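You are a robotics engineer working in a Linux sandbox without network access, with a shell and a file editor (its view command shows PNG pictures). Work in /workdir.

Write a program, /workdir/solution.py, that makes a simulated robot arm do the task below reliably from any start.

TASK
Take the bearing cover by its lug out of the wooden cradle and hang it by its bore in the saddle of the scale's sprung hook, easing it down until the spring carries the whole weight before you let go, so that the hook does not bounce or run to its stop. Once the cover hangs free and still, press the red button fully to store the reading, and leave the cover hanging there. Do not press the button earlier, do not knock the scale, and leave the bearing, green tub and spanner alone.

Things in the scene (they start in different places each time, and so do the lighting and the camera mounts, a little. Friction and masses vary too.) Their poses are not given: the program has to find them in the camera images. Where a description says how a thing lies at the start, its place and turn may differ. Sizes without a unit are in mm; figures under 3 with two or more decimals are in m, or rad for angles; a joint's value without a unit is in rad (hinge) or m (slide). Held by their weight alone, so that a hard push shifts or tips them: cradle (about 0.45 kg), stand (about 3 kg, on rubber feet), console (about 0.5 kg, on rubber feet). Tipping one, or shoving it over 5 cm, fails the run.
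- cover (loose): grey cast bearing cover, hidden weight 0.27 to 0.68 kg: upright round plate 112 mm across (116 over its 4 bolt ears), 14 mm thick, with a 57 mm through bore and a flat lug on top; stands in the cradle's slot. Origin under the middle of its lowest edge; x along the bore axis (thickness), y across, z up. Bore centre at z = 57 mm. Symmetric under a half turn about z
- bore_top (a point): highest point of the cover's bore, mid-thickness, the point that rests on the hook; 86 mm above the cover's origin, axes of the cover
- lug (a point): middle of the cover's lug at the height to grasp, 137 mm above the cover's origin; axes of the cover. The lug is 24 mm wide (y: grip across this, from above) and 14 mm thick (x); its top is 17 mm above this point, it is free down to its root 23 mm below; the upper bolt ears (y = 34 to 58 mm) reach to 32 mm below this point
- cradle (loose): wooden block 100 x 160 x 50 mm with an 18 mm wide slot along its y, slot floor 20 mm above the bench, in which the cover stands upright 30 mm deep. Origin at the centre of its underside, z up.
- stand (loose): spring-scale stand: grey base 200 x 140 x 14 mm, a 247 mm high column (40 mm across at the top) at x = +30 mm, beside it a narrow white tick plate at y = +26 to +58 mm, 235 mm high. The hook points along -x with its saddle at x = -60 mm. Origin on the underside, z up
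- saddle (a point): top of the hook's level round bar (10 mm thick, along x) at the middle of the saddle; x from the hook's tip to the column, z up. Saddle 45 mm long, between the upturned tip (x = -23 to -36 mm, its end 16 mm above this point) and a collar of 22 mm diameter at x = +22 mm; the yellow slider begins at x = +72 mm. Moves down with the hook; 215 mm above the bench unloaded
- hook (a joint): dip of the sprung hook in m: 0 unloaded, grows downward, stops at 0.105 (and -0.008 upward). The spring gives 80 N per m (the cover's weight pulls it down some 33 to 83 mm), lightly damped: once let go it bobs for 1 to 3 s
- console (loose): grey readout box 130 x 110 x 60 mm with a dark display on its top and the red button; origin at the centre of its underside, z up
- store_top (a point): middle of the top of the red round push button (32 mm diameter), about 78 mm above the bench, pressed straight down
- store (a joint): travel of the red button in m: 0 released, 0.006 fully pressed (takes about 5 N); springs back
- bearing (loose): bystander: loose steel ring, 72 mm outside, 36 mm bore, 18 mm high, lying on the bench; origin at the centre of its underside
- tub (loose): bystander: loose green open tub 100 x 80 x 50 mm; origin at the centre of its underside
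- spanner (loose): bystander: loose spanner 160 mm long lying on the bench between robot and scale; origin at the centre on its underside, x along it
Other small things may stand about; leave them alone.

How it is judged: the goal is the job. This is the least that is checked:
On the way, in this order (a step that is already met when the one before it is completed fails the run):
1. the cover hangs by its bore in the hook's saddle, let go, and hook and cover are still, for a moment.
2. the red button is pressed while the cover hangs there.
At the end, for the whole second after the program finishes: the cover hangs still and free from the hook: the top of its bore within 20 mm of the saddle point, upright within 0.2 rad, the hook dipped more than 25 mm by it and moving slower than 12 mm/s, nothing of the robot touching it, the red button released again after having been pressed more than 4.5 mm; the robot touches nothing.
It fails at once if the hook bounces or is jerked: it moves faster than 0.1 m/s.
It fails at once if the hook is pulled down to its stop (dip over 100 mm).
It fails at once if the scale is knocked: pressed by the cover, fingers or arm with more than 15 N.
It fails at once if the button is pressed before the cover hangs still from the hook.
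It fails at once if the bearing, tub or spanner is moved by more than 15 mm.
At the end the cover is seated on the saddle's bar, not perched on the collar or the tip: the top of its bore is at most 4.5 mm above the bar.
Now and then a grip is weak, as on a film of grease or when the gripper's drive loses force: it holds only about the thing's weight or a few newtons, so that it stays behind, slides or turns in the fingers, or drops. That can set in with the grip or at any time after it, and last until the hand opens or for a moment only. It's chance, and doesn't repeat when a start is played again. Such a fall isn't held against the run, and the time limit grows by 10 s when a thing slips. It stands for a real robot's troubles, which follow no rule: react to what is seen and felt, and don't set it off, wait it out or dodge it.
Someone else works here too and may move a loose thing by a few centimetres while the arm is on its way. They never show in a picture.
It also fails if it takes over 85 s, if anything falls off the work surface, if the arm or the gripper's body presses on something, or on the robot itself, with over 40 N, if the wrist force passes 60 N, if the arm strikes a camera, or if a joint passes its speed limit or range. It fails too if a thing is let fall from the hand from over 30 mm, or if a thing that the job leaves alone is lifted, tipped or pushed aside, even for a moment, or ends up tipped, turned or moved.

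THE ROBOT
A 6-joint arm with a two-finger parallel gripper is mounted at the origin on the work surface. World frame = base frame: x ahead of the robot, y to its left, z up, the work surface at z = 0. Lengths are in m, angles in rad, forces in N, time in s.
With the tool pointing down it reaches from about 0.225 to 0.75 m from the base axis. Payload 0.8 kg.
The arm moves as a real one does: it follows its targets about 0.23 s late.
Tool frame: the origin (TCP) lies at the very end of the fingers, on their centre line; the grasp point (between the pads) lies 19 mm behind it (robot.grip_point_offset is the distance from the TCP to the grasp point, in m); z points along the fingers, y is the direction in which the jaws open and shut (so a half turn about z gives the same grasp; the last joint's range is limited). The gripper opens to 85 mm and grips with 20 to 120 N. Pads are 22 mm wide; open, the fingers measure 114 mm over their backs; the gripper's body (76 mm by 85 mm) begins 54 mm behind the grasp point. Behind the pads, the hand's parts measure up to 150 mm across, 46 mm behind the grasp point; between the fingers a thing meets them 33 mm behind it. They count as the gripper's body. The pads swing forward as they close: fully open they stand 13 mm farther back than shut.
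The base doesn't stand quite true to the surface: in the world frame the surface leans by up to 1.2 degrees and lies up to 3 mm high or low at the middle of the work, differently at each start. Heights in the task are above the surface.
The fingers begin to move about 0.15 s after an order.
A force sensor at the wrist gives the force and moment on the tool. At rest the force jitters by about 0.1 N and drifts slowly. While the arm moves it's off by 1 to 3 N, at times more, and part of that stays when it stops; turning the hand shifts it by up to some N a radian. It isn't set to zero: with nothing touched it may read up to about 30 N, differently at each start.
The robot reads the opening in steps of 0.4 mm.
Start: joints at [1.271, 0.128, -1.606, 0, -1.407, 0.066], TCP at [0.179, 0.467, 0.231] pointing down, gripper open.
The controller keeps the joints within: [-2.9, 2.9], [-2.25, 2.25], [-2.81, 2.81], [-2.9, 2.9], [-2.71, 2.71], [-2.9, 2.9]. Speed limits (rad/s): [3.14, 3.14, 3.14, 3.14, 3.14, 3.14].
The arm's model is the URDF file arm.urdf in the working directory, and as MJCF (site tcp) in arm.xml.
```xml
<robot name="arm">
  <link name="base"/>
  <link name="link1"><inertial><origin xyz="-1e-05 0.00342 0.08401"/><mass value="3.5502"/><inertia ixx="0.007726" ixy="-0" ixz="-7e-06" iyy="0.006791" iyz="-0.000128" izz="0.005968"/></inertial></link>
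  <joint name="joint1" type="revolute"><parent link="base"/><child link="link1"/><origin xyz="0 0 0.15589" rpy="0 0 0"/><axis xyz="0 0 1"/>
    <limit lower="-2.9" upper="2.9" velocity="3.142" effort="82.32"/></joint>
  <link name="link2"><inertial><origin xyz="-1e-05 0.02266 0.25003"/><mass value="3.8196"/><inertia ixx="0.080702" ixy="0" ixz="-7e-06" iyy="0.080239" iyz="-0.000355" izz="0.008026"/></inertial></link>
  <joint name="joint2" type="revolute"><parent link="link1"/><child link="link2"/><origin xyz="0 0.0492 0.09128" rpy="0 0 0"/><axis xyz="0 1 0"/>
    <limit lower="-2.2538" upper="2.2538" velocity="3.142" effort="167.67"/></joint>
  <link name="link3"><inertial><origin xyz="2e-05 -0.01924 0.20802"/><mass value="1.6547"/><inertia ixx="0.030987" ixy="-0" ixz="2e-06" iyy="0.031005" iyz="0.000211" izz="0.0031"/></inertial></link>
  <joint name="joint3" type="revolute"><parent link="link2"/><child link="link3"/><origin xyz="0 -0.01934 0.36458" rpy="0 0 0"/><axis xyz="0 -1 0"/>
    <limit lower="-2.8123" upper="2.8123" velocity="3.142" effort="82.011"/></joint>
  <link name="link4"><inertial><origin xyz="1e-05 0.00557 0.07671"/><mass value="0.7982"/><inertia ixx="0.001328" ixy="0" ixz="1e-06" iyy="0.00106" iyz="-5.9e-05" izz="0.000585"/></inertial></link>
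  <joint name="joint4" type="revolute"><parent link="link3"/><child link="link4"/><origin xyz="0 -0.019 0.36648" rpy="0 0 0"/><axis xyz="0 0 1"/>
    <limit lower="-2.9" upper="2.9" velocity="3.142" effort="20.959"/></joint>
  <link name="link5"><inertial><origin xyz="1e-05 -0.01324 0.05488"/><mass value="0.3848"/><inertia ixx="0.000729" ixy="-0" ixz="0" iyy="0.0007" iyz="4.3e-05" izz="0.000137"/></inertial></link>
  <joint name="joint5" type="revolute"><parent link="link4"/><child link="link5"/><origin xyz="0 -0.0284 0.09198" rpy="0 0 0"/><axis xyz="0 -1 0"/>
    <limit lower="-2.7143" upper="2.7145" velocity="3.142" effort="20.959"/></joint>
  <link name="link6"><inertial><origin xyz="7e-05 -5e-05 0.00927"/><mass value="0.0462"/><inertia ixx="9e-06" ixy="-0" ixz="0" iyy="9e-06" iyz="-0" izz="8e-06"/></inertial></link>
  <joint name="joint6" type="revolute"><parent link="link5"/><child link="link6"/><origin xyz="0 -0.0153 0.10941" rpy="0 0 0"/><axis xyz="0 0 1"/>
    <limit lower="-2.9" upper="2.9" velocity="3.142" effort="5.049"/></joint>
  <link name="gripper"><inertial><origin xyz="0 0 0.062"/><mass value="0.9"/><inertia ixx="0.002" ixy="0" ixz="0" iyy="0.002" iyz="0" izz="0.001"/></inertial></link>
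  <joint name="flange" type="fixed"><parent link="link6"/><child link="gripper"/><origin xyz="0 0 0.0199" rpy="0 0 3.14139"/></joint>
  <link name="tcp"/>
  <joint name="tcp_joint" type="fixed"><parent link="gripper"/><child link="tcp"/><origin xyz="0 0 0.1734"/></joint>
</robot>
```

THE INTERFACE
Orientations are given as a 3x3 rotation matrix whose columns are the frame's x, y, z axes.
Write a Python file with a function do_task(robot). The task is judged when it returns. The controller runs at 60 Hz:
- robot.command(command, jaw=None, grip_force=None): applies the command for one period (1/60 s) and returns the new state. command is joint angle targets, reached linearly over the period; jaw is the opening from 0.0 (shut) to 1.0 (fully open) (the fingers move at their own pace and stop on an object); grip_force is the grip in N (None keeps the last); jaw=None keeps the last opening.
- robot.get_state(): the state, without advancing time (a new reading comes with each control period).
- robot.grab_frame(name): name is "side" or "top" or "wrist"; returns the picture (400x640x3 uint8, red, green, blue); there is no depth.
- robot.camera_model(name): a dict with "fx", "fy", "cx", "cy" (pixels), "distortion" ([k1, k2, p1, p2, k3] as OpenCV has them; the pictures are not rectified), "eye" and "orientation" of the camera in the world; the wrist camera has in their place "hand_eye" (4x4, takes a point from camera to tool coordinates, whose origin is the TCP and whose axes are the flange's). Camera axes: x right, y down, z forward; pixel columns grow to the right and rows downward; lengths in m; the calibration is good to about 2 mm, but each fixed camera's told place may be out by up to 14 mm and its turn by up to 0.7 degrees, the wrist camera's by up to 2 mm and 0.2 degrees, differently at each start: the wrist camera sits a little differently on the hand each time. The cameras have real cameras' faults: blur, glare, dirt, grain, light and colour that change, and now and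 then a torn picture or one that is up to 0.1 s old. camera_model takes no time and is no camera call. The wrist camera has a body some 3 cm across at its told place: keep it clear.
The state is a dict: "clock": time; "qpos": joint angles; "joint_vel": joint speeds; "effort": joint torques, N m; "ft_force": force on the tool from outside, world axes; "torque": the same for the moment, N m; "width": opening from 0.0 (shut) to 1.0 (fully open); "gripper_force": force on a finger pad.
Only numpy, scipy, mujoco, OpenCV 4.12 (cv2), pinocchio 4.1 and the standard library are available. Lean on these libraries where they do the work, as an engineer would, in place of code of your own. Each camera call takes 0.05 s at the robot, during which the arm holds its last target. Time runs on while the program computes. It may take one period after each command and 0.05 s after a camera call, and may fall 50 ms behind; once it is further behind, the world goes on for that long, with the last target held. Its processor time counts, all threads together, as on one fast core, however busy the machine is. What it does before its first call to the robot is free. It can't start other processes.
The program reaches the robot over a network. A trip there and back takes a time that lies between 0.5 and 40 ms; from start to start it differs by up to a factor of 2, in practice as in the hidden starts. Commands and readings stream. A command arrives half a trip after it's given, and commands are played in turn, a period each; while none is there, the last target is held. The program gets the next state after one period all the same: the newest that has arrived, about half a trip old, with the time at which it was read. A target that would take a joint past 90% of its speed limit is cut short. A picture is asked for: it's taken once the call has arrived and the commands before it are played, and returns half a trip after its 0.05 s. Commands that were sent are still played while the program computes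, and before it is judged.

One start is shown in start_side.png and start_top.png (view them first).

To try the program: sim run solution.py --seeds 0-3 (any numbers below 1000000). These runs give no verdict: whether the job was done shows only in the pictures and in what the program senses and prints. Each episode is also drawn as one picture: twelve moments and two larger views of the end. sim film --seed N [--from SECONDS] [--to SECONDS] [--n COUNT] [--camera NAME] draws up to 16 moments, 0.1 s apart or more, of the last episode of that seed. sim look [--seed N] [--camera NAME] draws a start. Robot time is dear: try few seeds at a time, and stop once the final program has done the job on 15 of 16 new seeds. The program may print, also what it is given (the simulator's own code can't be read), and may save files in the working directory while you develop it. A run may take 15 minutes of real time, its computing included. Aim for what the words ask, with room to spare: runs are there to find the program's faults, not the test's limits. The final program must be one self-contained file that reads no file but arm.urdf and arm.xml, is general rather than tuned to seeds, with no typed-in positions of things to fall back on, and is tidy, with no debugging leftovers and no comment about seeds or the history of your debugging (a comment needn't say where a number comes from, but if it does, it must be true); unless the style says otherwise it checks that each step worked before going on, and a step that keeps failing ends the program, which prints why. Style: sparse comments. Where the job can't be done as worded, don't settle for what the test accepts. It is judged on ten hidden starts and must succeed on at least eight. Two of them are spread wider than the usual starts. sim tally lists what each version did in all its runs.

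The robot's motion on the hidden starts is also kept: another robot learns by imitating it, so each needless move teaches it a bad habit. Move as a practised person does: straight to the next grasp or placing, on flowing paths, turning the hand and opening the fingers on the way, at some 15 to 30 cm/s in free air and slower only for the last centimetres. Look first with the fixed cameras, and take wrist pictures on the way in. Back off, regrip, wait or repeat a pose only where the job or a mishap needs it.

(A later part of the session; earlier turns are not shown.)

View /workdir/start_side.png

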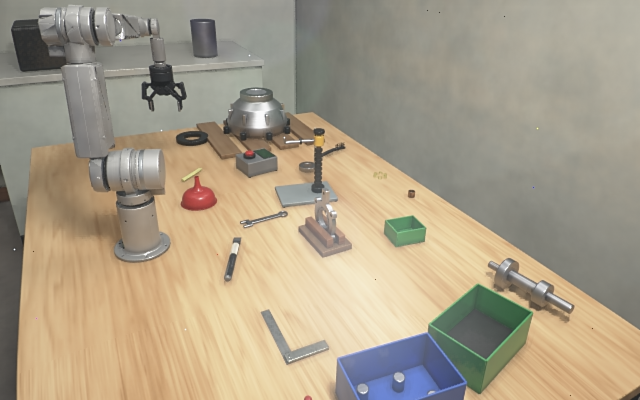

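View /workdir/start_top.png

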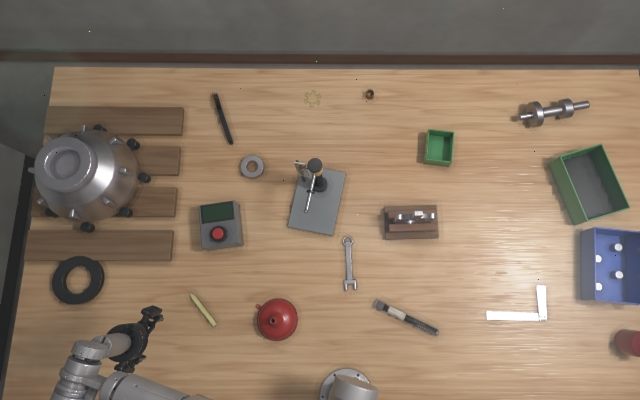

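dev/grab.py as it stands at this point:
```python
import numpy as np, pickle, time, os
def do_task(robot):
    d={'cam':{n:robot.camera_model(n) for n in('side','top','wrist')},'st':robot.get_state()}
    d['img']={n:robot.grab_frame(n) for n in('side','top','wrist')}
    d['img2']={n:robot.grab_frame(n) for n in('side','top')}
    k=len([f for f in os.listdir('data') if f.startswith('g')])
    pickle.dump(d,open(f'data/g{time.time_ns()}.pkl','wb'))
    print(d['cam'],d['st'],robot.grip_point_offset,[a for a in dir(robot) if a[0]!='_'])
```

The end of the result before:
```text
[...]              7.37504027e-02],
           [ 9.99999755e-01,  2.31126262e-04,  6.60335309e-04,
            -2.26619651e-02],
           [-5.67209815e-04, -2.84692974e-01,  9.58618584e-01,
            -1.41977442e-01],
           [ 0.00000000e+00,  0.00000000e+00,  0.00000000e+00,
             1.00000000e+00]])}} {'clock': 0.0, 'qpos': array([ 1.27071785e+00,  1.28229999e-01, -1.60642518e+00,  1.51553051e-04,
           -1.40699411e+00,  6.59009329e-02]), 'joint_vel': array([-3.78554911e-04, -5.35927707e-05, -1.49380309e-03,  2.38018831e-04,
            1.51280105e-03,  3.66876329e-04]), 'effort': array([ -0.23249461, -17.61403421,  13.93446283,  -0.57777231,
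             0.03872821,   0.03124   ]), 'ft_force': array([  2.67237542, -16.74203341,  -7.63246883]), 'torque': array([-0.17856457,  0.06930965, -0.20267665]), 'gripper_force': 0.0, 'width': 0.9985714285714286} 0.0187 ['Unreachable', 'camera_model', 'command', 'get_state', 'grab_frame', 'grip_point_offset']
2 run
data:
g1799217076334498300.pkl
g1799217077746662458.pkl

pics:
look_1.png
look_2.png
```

```bash
cd /workdir; for s in 2 3 4 5 6 7 8 9 10 11 12 13; do sim look --seed $s --camera top >/dev/null; cp pics/look_$s.png data/top$s.png;  sim look --seed $s --camera side >/dev/null; cp pics/look_$s.png data/side$s.png; done
python -c "
import cv2,numpy as np
a=[cv2.imread(f'data/top{s}.png')[60:330,130:530] for s in range(2,14)]
cv2.imwrite('m.png',np.vstack([np.hstack(a[i:i+4]) for i in (0,4,8)]))
a=[cv2.imread(f'data/side{s}.png')[70:340,130:530] for s in range(2,14)]
cv2.imwrite('m2.png',np.vstack([np.hstack(a[i:i+4]) for i in (0,4,8)]))
"
```

View /workdir/m.png

View /workdir/m2.png

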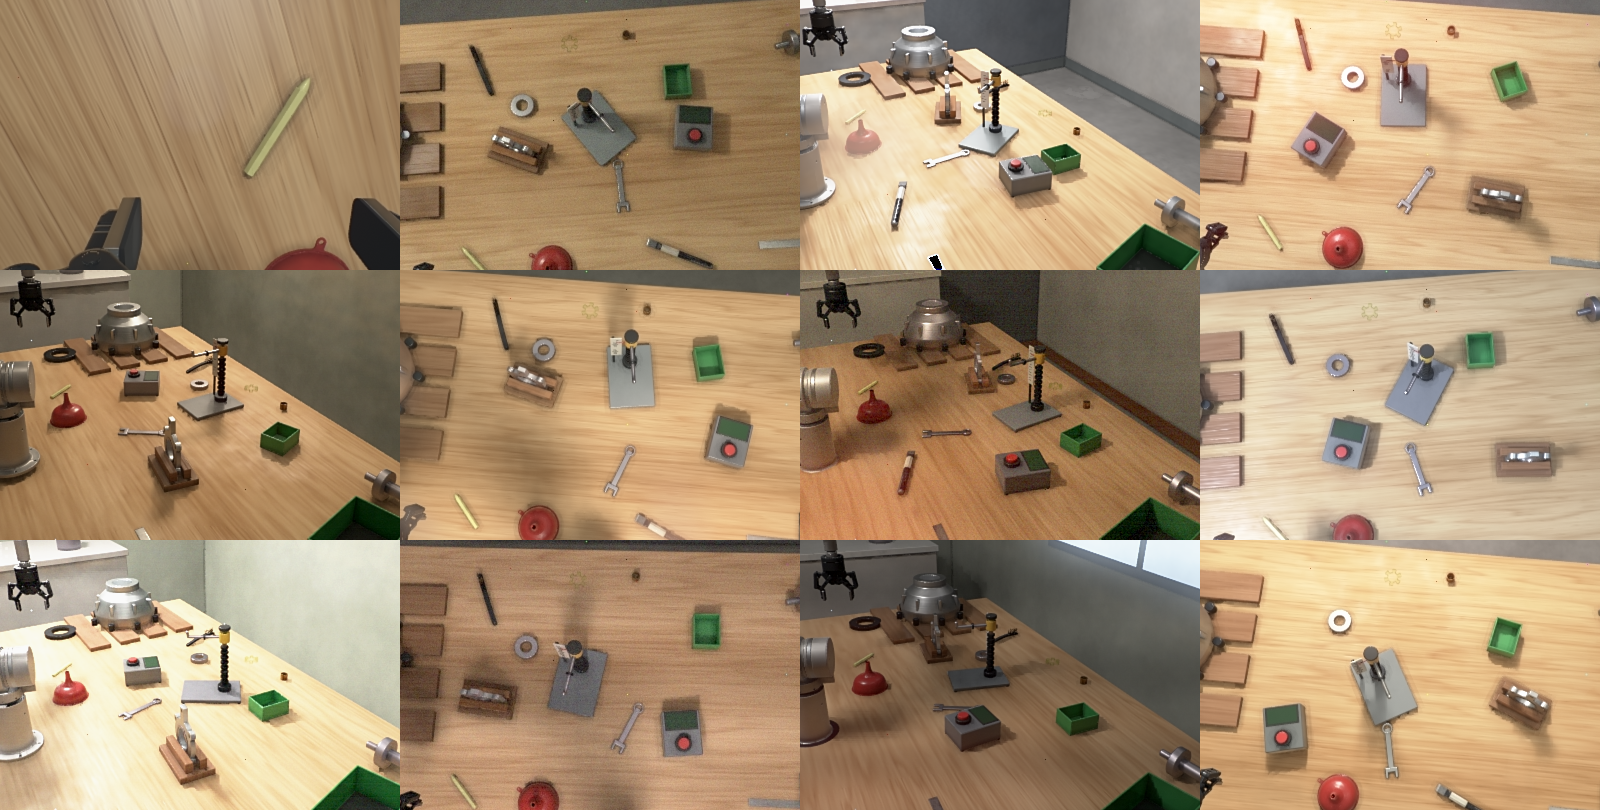

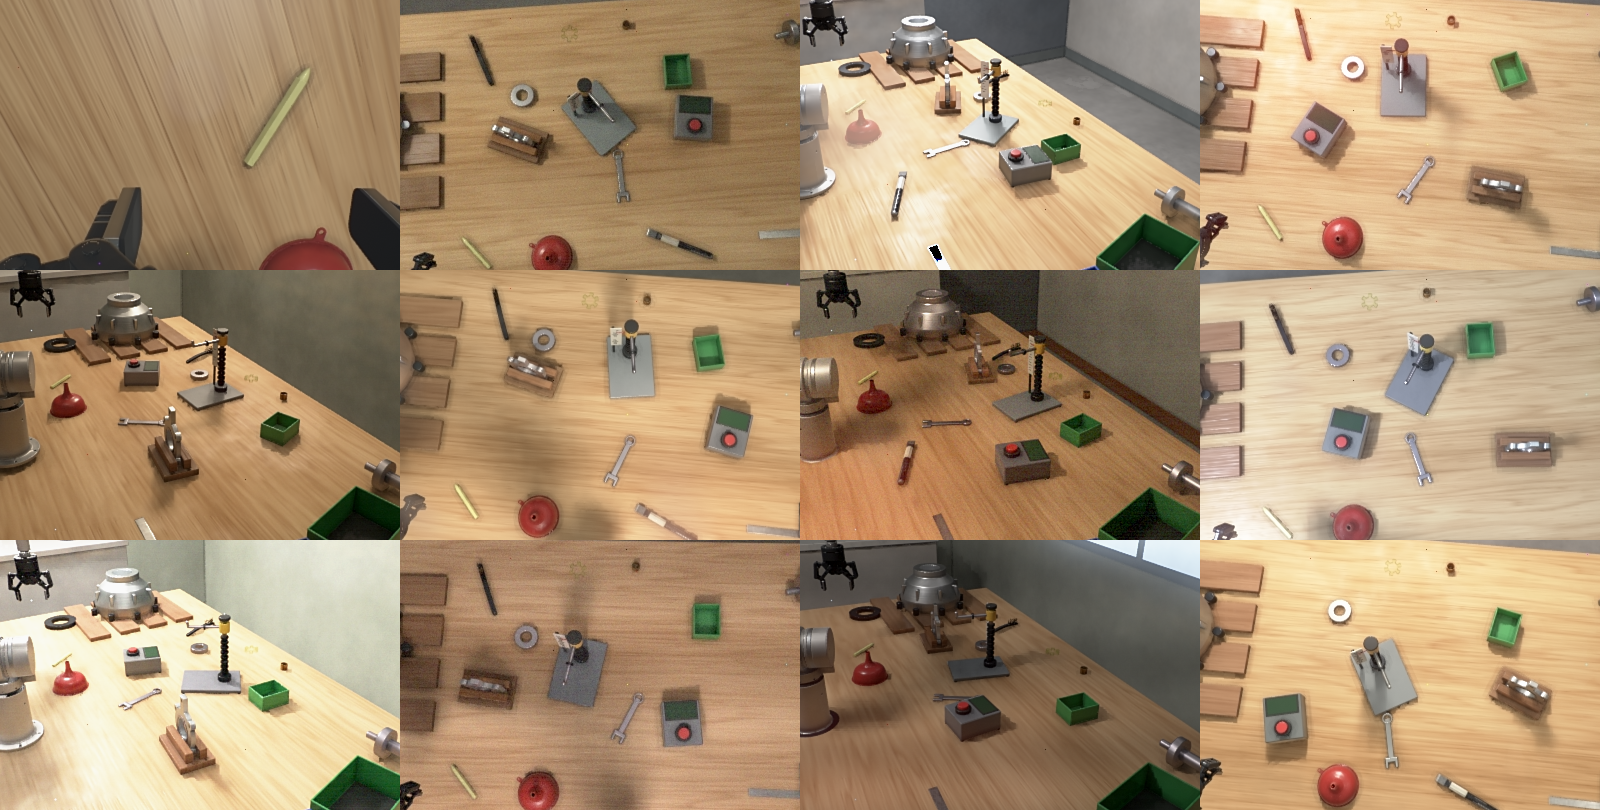

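```bash
cd /workdir; rm data/*.png; sed -i '/print(/d' dev/grab.py; sim run dev/grab.py --seeds 2-19 | tail -3; i=0; for f in $(ls data/g1*.pkl|sort); do mv $f data/s$i.pkl; i=$((i+1)); done
python -c "
import cv2,numpy as np,pickle
D=[pickle.load(open(f'data/s{s}.pkl','rb')) for s in range(20)]
a=[d['img']['top'][60:330,130:530,::-1] for d in D]
cv2.imwrite('m.png',np.vstack([np.hstack(a[i:i+4]) for i in (0,4,8,12,16)]))
a=[cv2.resize(D[i]['img']['top'][110:270,190:470,::-1],None,fx=3,fy=3,interpolation=cv2.INTER_CUBIC) for i in (0,1)]
b=[cv2.resize(D[i]['img']['side'][115:275,180:460,::-1],None,fx=3,fy=3,interpolation=cv2.INTER_CUBIC) for i in (0,1)]
cv2.imwrite('m2.png',np.vstack([np.hstack(a),np.hstack(b)]))
"
```

View /workdir/m.png

View /workdir/m2.png

```text
seed 19: ran (1.6 s)
  peaks (forces smoothed over 0.04 s; joint_speed as a share of its limit): {'wrist_N': 0.02, 'joint_speed': 0.0}
18 run
```

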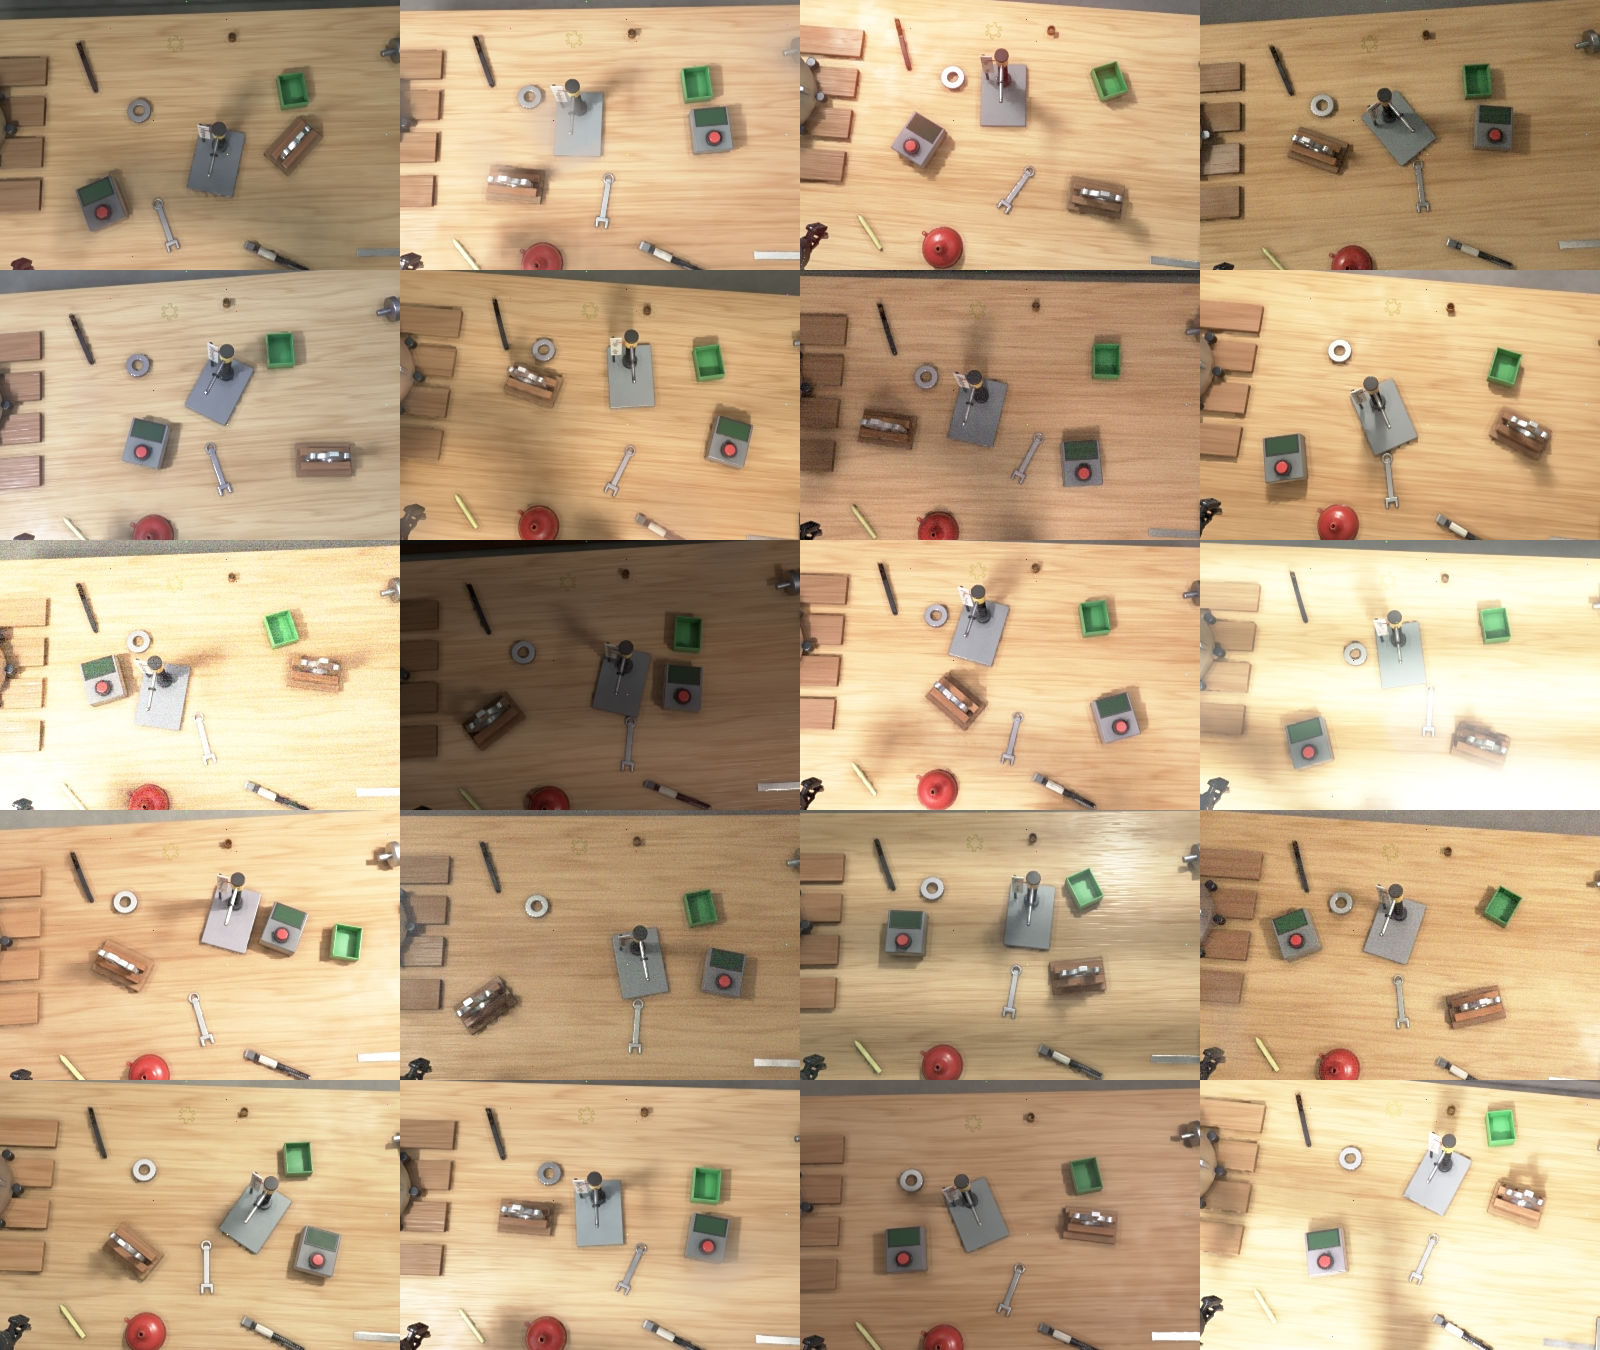

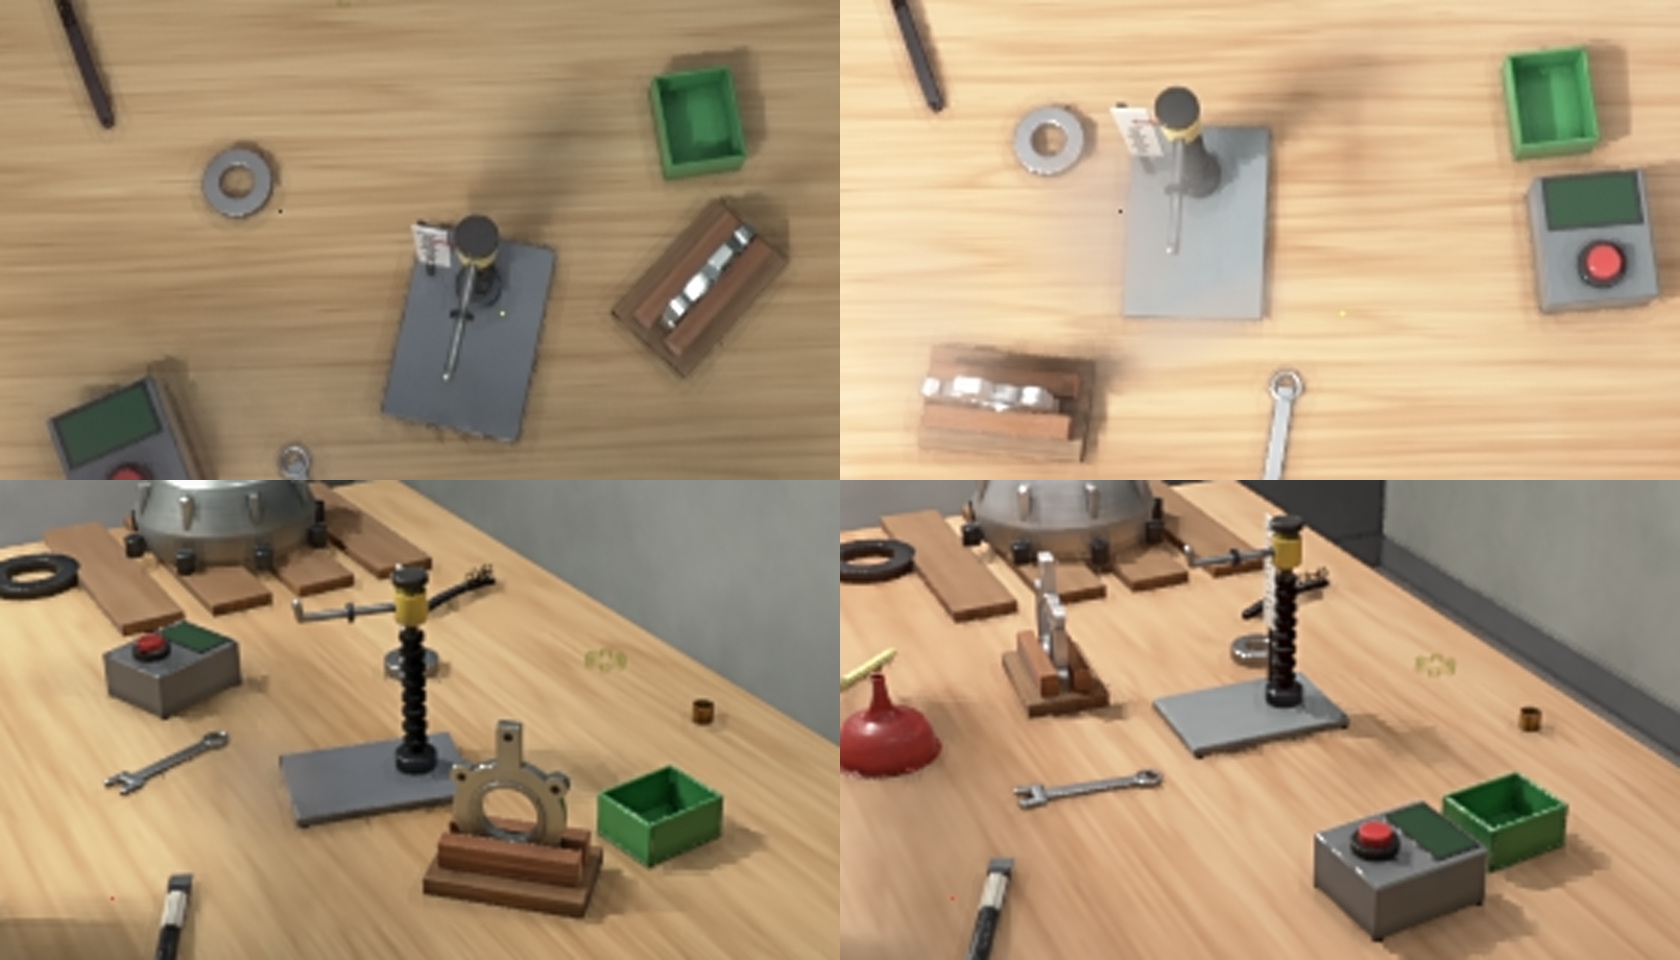

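```bash
cd /workdir; cat > dev/bp.py <<'E'
import pickle,numpy as np,cv2
d=pickle.load(open('data/s0.pkl','rb'));c=d['cam']['top'];print(c['eye'])
def bp(u,v,z):
    u=190+(u-1)/3;v=110+(v-1)/3
    K=np.array([[c['fx'],0,c['cx']],[0,c['fy'],c['cy']],[0,0,1]])
    n=cv2.undistortPoints(np.array([[[u,v]]],float),K,c['distortion'])[0,0]
    r=c['orientation']@np.r_[n,1];return (c['eye']+r*(z-c['eye'][2])/r[2]).round(3)
print('cradle',[bp(*p,.02) for p in[(612,316),(685,376),(787,255)]],bp(722,258,.154))
print('stand',[bp(*p,.014) for p in[(382,411),(519,440),(555,249)]],bp(476,236,.247),bp(446,378,.231))
print('btn',bp(127,478,.078))
E
python dev/bp.py
```

```text
[ 0.28201184 -0.01236313  1.48126464]
cradle [array([ 0.502, -0.13 ,  0.02 ]), array([ 0.439, -0.199,  0.02 ]), array([ 0.558, -0.31 ,  0.02 ])] [ 0.532 -0.223  0.154]
stand [array([0.416, 0.103, 0.014]), array([ 0.383, -0.032,  0.014]), array([ 0.574, -0.076,  0.014])] [0.541 0.001 0.247] [0.422 0.031 0.231]
btn [0.357 0.34  0.078]
```

```bash
cd /workdir; cat > dev/base.py <<'E'
import numpy as np, pickle, mujoco, cv2
from scipy.spatial.transform import Rotation as Rot
M=mujoco.MjModel.from_xml_path('arm.xml');Dd=mujoco.MjData(M)
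def fk(q):
    Dd.qpos[:]=q;mujoco.mj_kinematics(M,Dd);return Dd.site_xpos[0].copy(),Dd.site_xmat[0].reshape(3,3).copy()
def Ry(y,pitch=0): return Rot.from_euler('ZY',[y,pitch]).as_matrix()@np.diag([1.,-1,-1])
def ik(p,R,q):
    q=q.copy();J=np.zeros((6,6))
    for i in range(4):
        a,B=fk(q);mujoco.mj_comPos(M,Dd);mujoco.mj_jacSite(M,Dd,J[:3],J[3:],0)
        q+=np.linalg.solve(J,np.r_[p-a,cv2.Rodrigues(R@B.T)[0].ravel()])
    return q
class A:
    def __init__(s,r):
        s.r=r;s.st=r.get_state();s.q=s.st['qpos'].copy();p,R=fk(s.q);s.x=np.r_[p,np.arctan2(R[1,0],R[0,0])];s.log=[];s.pics=[];s.jaw=1.;s.gf=None;s.marks=[]
        s.cam={n:r.camera_model(n) for n in('side','top','wrist')}
    def step(s):
        s.q=ik(s.x[:3],Ry(s.x[3]),s.q);s.st=s.r.command(s.q,s.jaw,s.gf);s.log.append(dict(s.st,cmd=s.x.copy(),qc=s.q.copy(),jaw=s.jaw))
    def go(s,x,T):
        x0=s.x.copy();n=int(T*60);s.marks.append((s.st['clock'],'go',x))
        for i in range(1,n+1):
            t=i/n;s.x=x0+(np.array(x)-x0)*t**3*(10-15*t+6*t*t);s.step()
    def wait(s,T):
        for i in range(int(T*60)):s.step()
    def pic(s,n='wrist'):
        t0=s.st['clock'];im=s.r.grab_frame(n);st=s.r.get_state();s.pics.append(dict(name=n,img=im,q=st['qpos'],t0=t0,t1=st['clock']))
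    def save(s,f): pickle.dump(dict(log=s.log,pics=s.pics,cam=s.cam,marks=s.marks),open(f,'wb'))
E
cat dev/base.py > dev/e1.py; cat >> dev/e1.py <<'E'
def do_task(robot):
    a=A(robot);print(a.x);a.pic('top');a.pic('side');a.wait(.3)
    for x,T in[([.34,.33,.17,.6],1.3),([.39,.04,.30,-.23],1.8),([.435,.03,.28,-.23],.8),([.47,.02,.28,.6],1),([.51,-.24,.24,.82],1.6),([.53,-.22,.19,.82],.8)]:
        a.go(x,T);a.wait(.7);a.pic()
    a.save('data/e1.pkl')
E
sim run dev/e1.py --seeds 1; python -c "
import pickle,cv2,numpy as np
d=pickle.load(open('data/e1.pkl','rb'))
a=[p['img'][:,:,::-1] for p in d['pics'][2:]]
print([(p['t0'],p['t1']) for p in d['pics']])
cv2.imwrite('m.png',cv2.resize(np.vstack([np.hstack(a[i:i+2]) for i in (0,2,4)]),None,fx=1.4,fy=1.4,interpolation=cv2.INTER_CUBIC))"
```

View /workdir/m.png

```text
seed 1: ran (13.62 s)
  peaks (forces smoothed over 0.04 s; joint_speed as a share of its limit): {'wrist_N': 0.63, 'joint_speed': 0.44}
  printed:
    [0.17880844 0.46693367 0.23125318 1.20499486]
seed 1 drawn, picture: /workdir/pics/film_21_1.png
1 run
[(0.0, 0.0583), (0.0, 0.1167), (2.4167, 2.4833), (4.9833, 5.05), (6.55, 6.6167), (8.3167, 8.3833), (10.6833, 10.75), (12.25, 12.3083)]
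```

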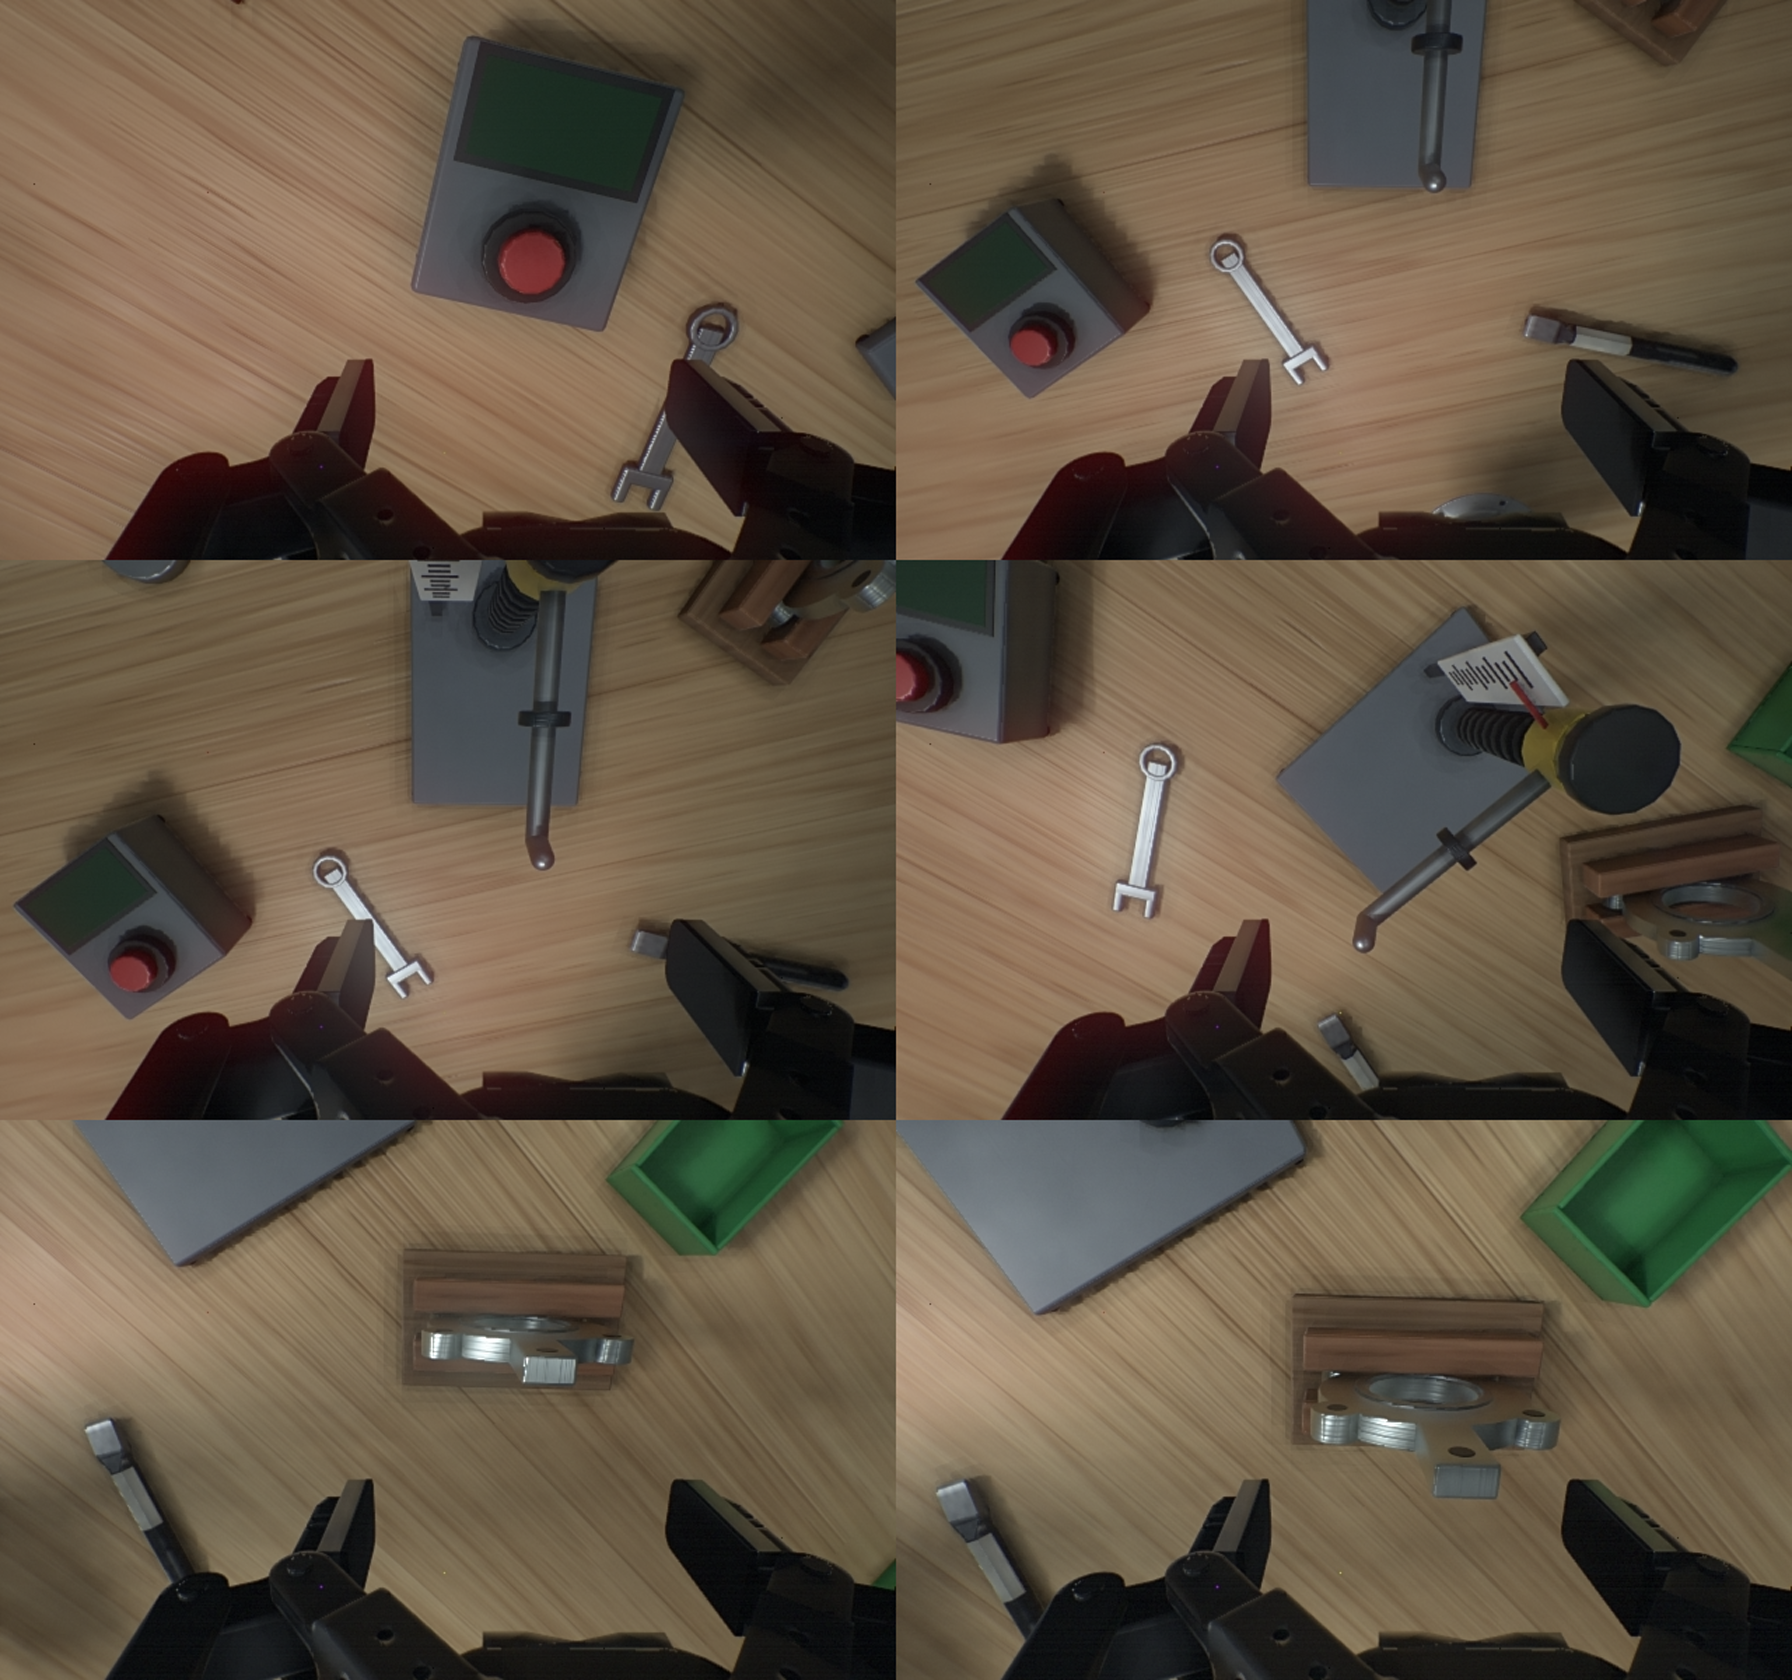

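```bash
cd /workdir; cat > dev/plot.py <<'E'
import numpy as np,cv2
def plot(t,rows,f='m.png',W=1600,H=220):
    out=[];t=np.array(t)
    for name,Y in rows:
        Y=np.array(Y,float).reshape(len(t),-1);im=np.full((H,W,3),255,np.uint8);lo,hi=np.nanmin(Y),np.nanmax(Y)+1e-9
        X=60+(t-t[0])/(t[-1]-t[0])*(W-70)
        for s in range(int(np.ceil(t[0])),int(t[-1])+1):
            x=int(60+(s-t[0])/(t[-1]-t[0])*(W-70));cv2.line(im,(x,0),(x,H),(225,)*3);cv2.putText(im,str(s),(x,H-2),0,.4,(0,0,0))
        for v in np.linspace(lo,hi,6):
            y=int(H-12-(v-lo)/(hi-lo)*(H-24));cv2.line(im,(60,y),(W,y),(225,)*3);cv2.putText(im,'%.3f'%v,(0,y+4),0,.4,(0,0,0))
        for k in range(Y.shape[1]):
            cv2.polylines(im,[np.c_[X,H-12-(Y[:,k]-lo)/(hi-lo)*(H-24)].astype(np.int32)],False,[(0,0,220),(0,150,0),(220,0,0),(0,0,0),(200,0,200),(0,160,200)][k],1,cv2.LINE_AA)
        cv2.putText(im,name,(70,14),0,.5,(0,0,0));out.append(im)
    cv2.imwrite(f,np.vstack(out))
E
cat > dev/a1.py <<'E'
import sys;sys.path.insert(0,'dev')
from base import *;from plot import plot
d=pickle.load(open(sys.argv[1],'rb'));L=d['log']
if len(sys.argv)>2: L=[l for l in L if float(sys.argv[2])<l['clock']<float(sys.argv[3])]
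g=lambda k:np.array([l[k] for l in L]);t=g('clock');P=np.array([fk(q)[0] for q in g('qpos')]);R=np.array([fk(q)[1] for q in g('qpos')])
F=g('ft_force');T=g('torque')
plot(t,[('z',np.c_[P[:,2],g('cmd')[:,2]]),('err',P-g('cmd')[:,:3]),('Fxy',(F-F[:10].mean(0))[:,:2]),('Fz',F[:,2]-F[:10,2].mean()),('T',T-T[:10].mean(0)),('w',np.c_[g('width'),g('jaw'),g('gripper_force')/100])])
E
python dev/a1.py data/e1.pkl
```

View /workdir/m.png

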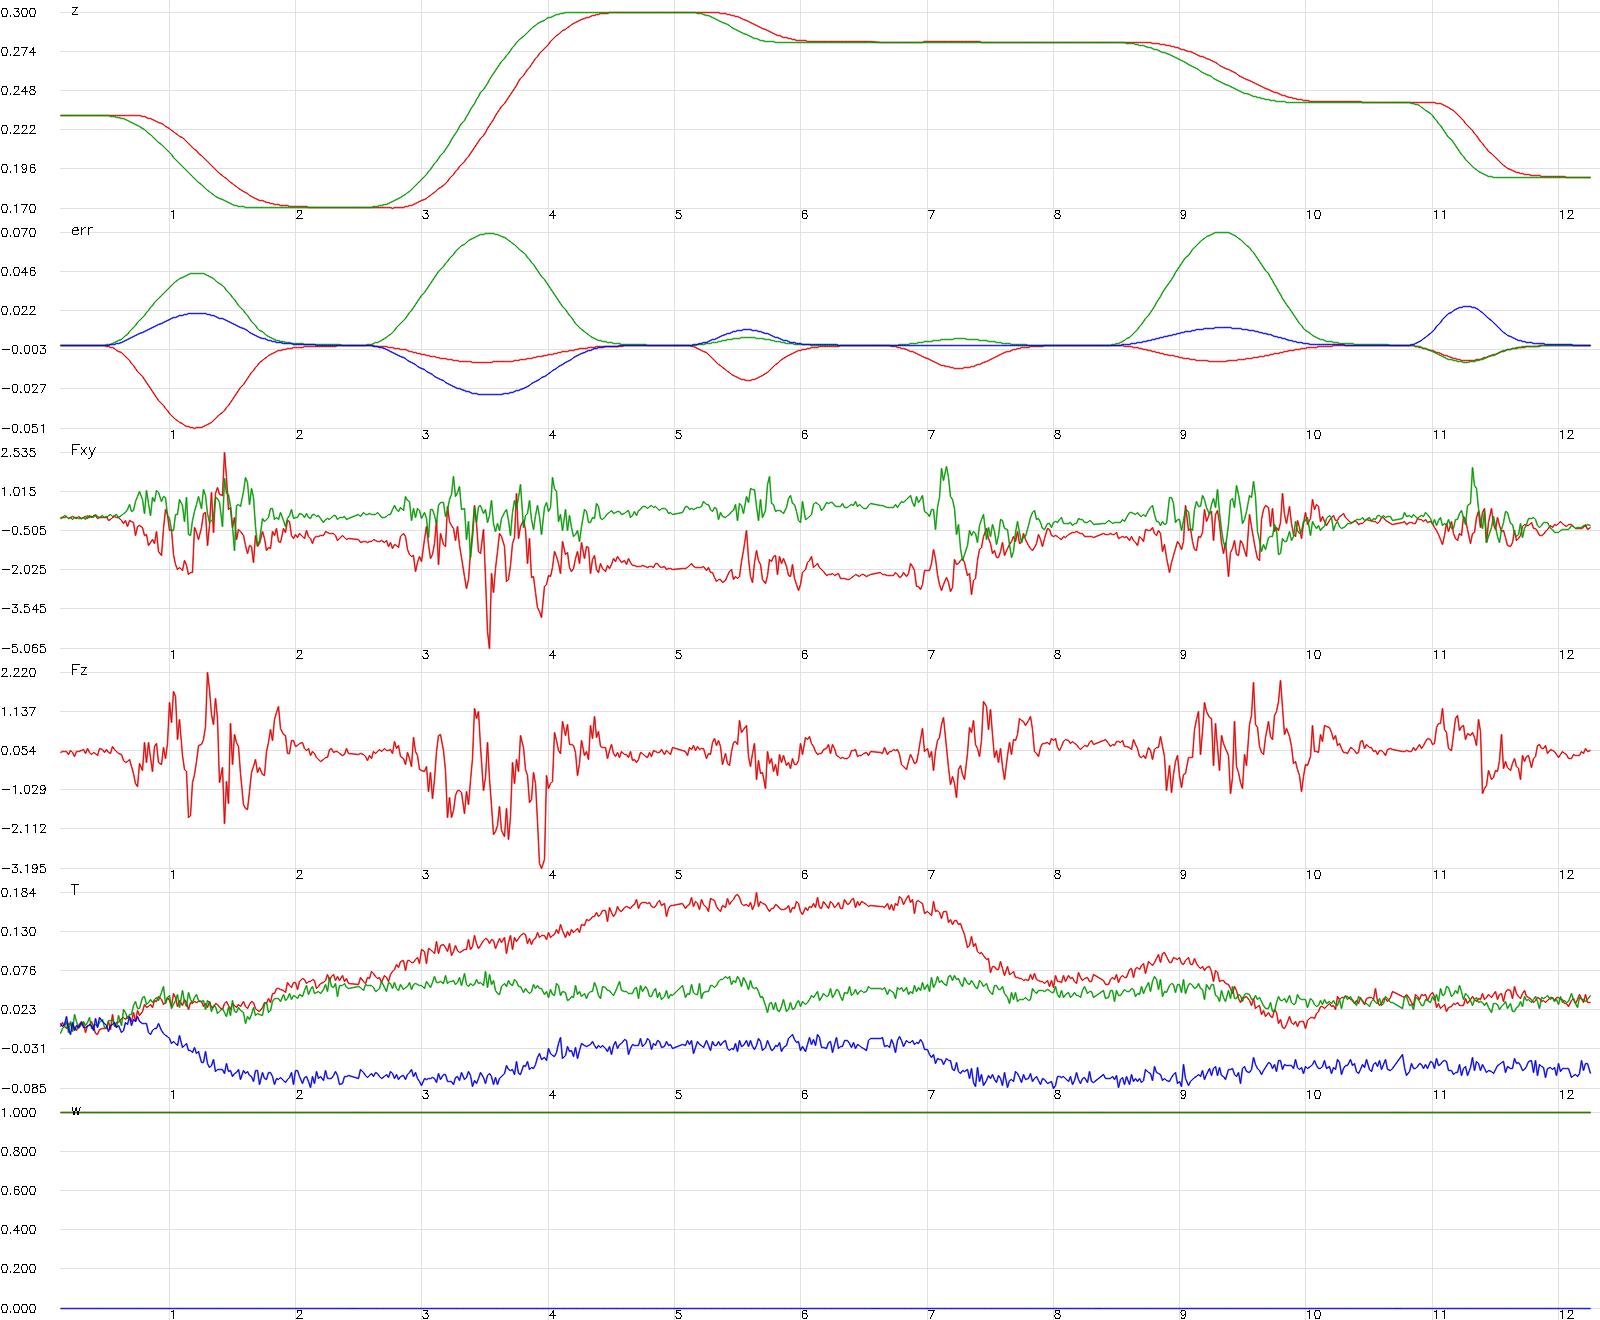

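```bash
cd /workdir; cat > dev/rect.py <<'E'
import sys;sys.path.insert(0,'dev')
from base import *
d=pickle.load(open('data/e1.pkl','rb'));c=d['cam']['wrist']
K=np.array([[c['fx'],0,c['cx']],[0,c['fy'],c['cy']],[0,0,1]])
def rect(i,cx,cy,yaw,z,half=.1,n=560):
    p=d['pics'][i];a,R=fk(p['q']);H=c['hand_eye'];e=a+R@H[:3,3];C=R@H[:3,:3]
    s=np.linspace(half,-half,n);Y,X=np.meshgrid(s,s)
    P=np.c_[X.ravel(),Y.ravel(),0*X.ravel()]@Rot.from_euler('z',yaw).as_matrix().T+[cx,cy,z]
    uv=cv2.projectPoints((P-e)@C,np.zeros(3),np.zeros(3),K,c['distortion'])[0].reshape(n,n,2).astype(np.float32)
    im=cv2.remap(p['img'][:,:,::-1],uv,None,cv2.INTER_CUBIC);im=(255*(im/255)**.7).astype(np.uint8)
    for v in np.arange(-half,half+1e-6,.02):
        k=int((half-v)/2/half*(n-1));cv2.putText(im,'%d'%round(v*1e3),(k-8,22),0,.35,(0,255,255));cv2.putText(im,'%d'%round(v*1e3),(12,k+3),0,.35,(0,255,255))
        for w in np.arange(-half,half+1e-6,.02): cv2.circle(im,(k,int((half-w)/2/half*(n-1))),1,(0,255,255),-1)
    return im
A=[rect(2,.385,.35,.35,.06),rect(7,.53,-.22,.8,.02),rect(7,.53,-.22,.8,.05),rect(5,.5,.012,-.23,.014,.12),rect(5,.5,.012,-.23,.21,.12),rect(4,.5,.012,-.23,.21,.12),rect(7,.53,-.22,.8,.174),rect(7,.53,-.22,.8,.12),rect(2,.385,.35,.35,.078)]
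cv2.imwrite('m.png',np.vstack([np.hstack(A[i:i+3]) for i in(0,3,6)]))
E
python dev/rect.py
```

View /workdir/m.png

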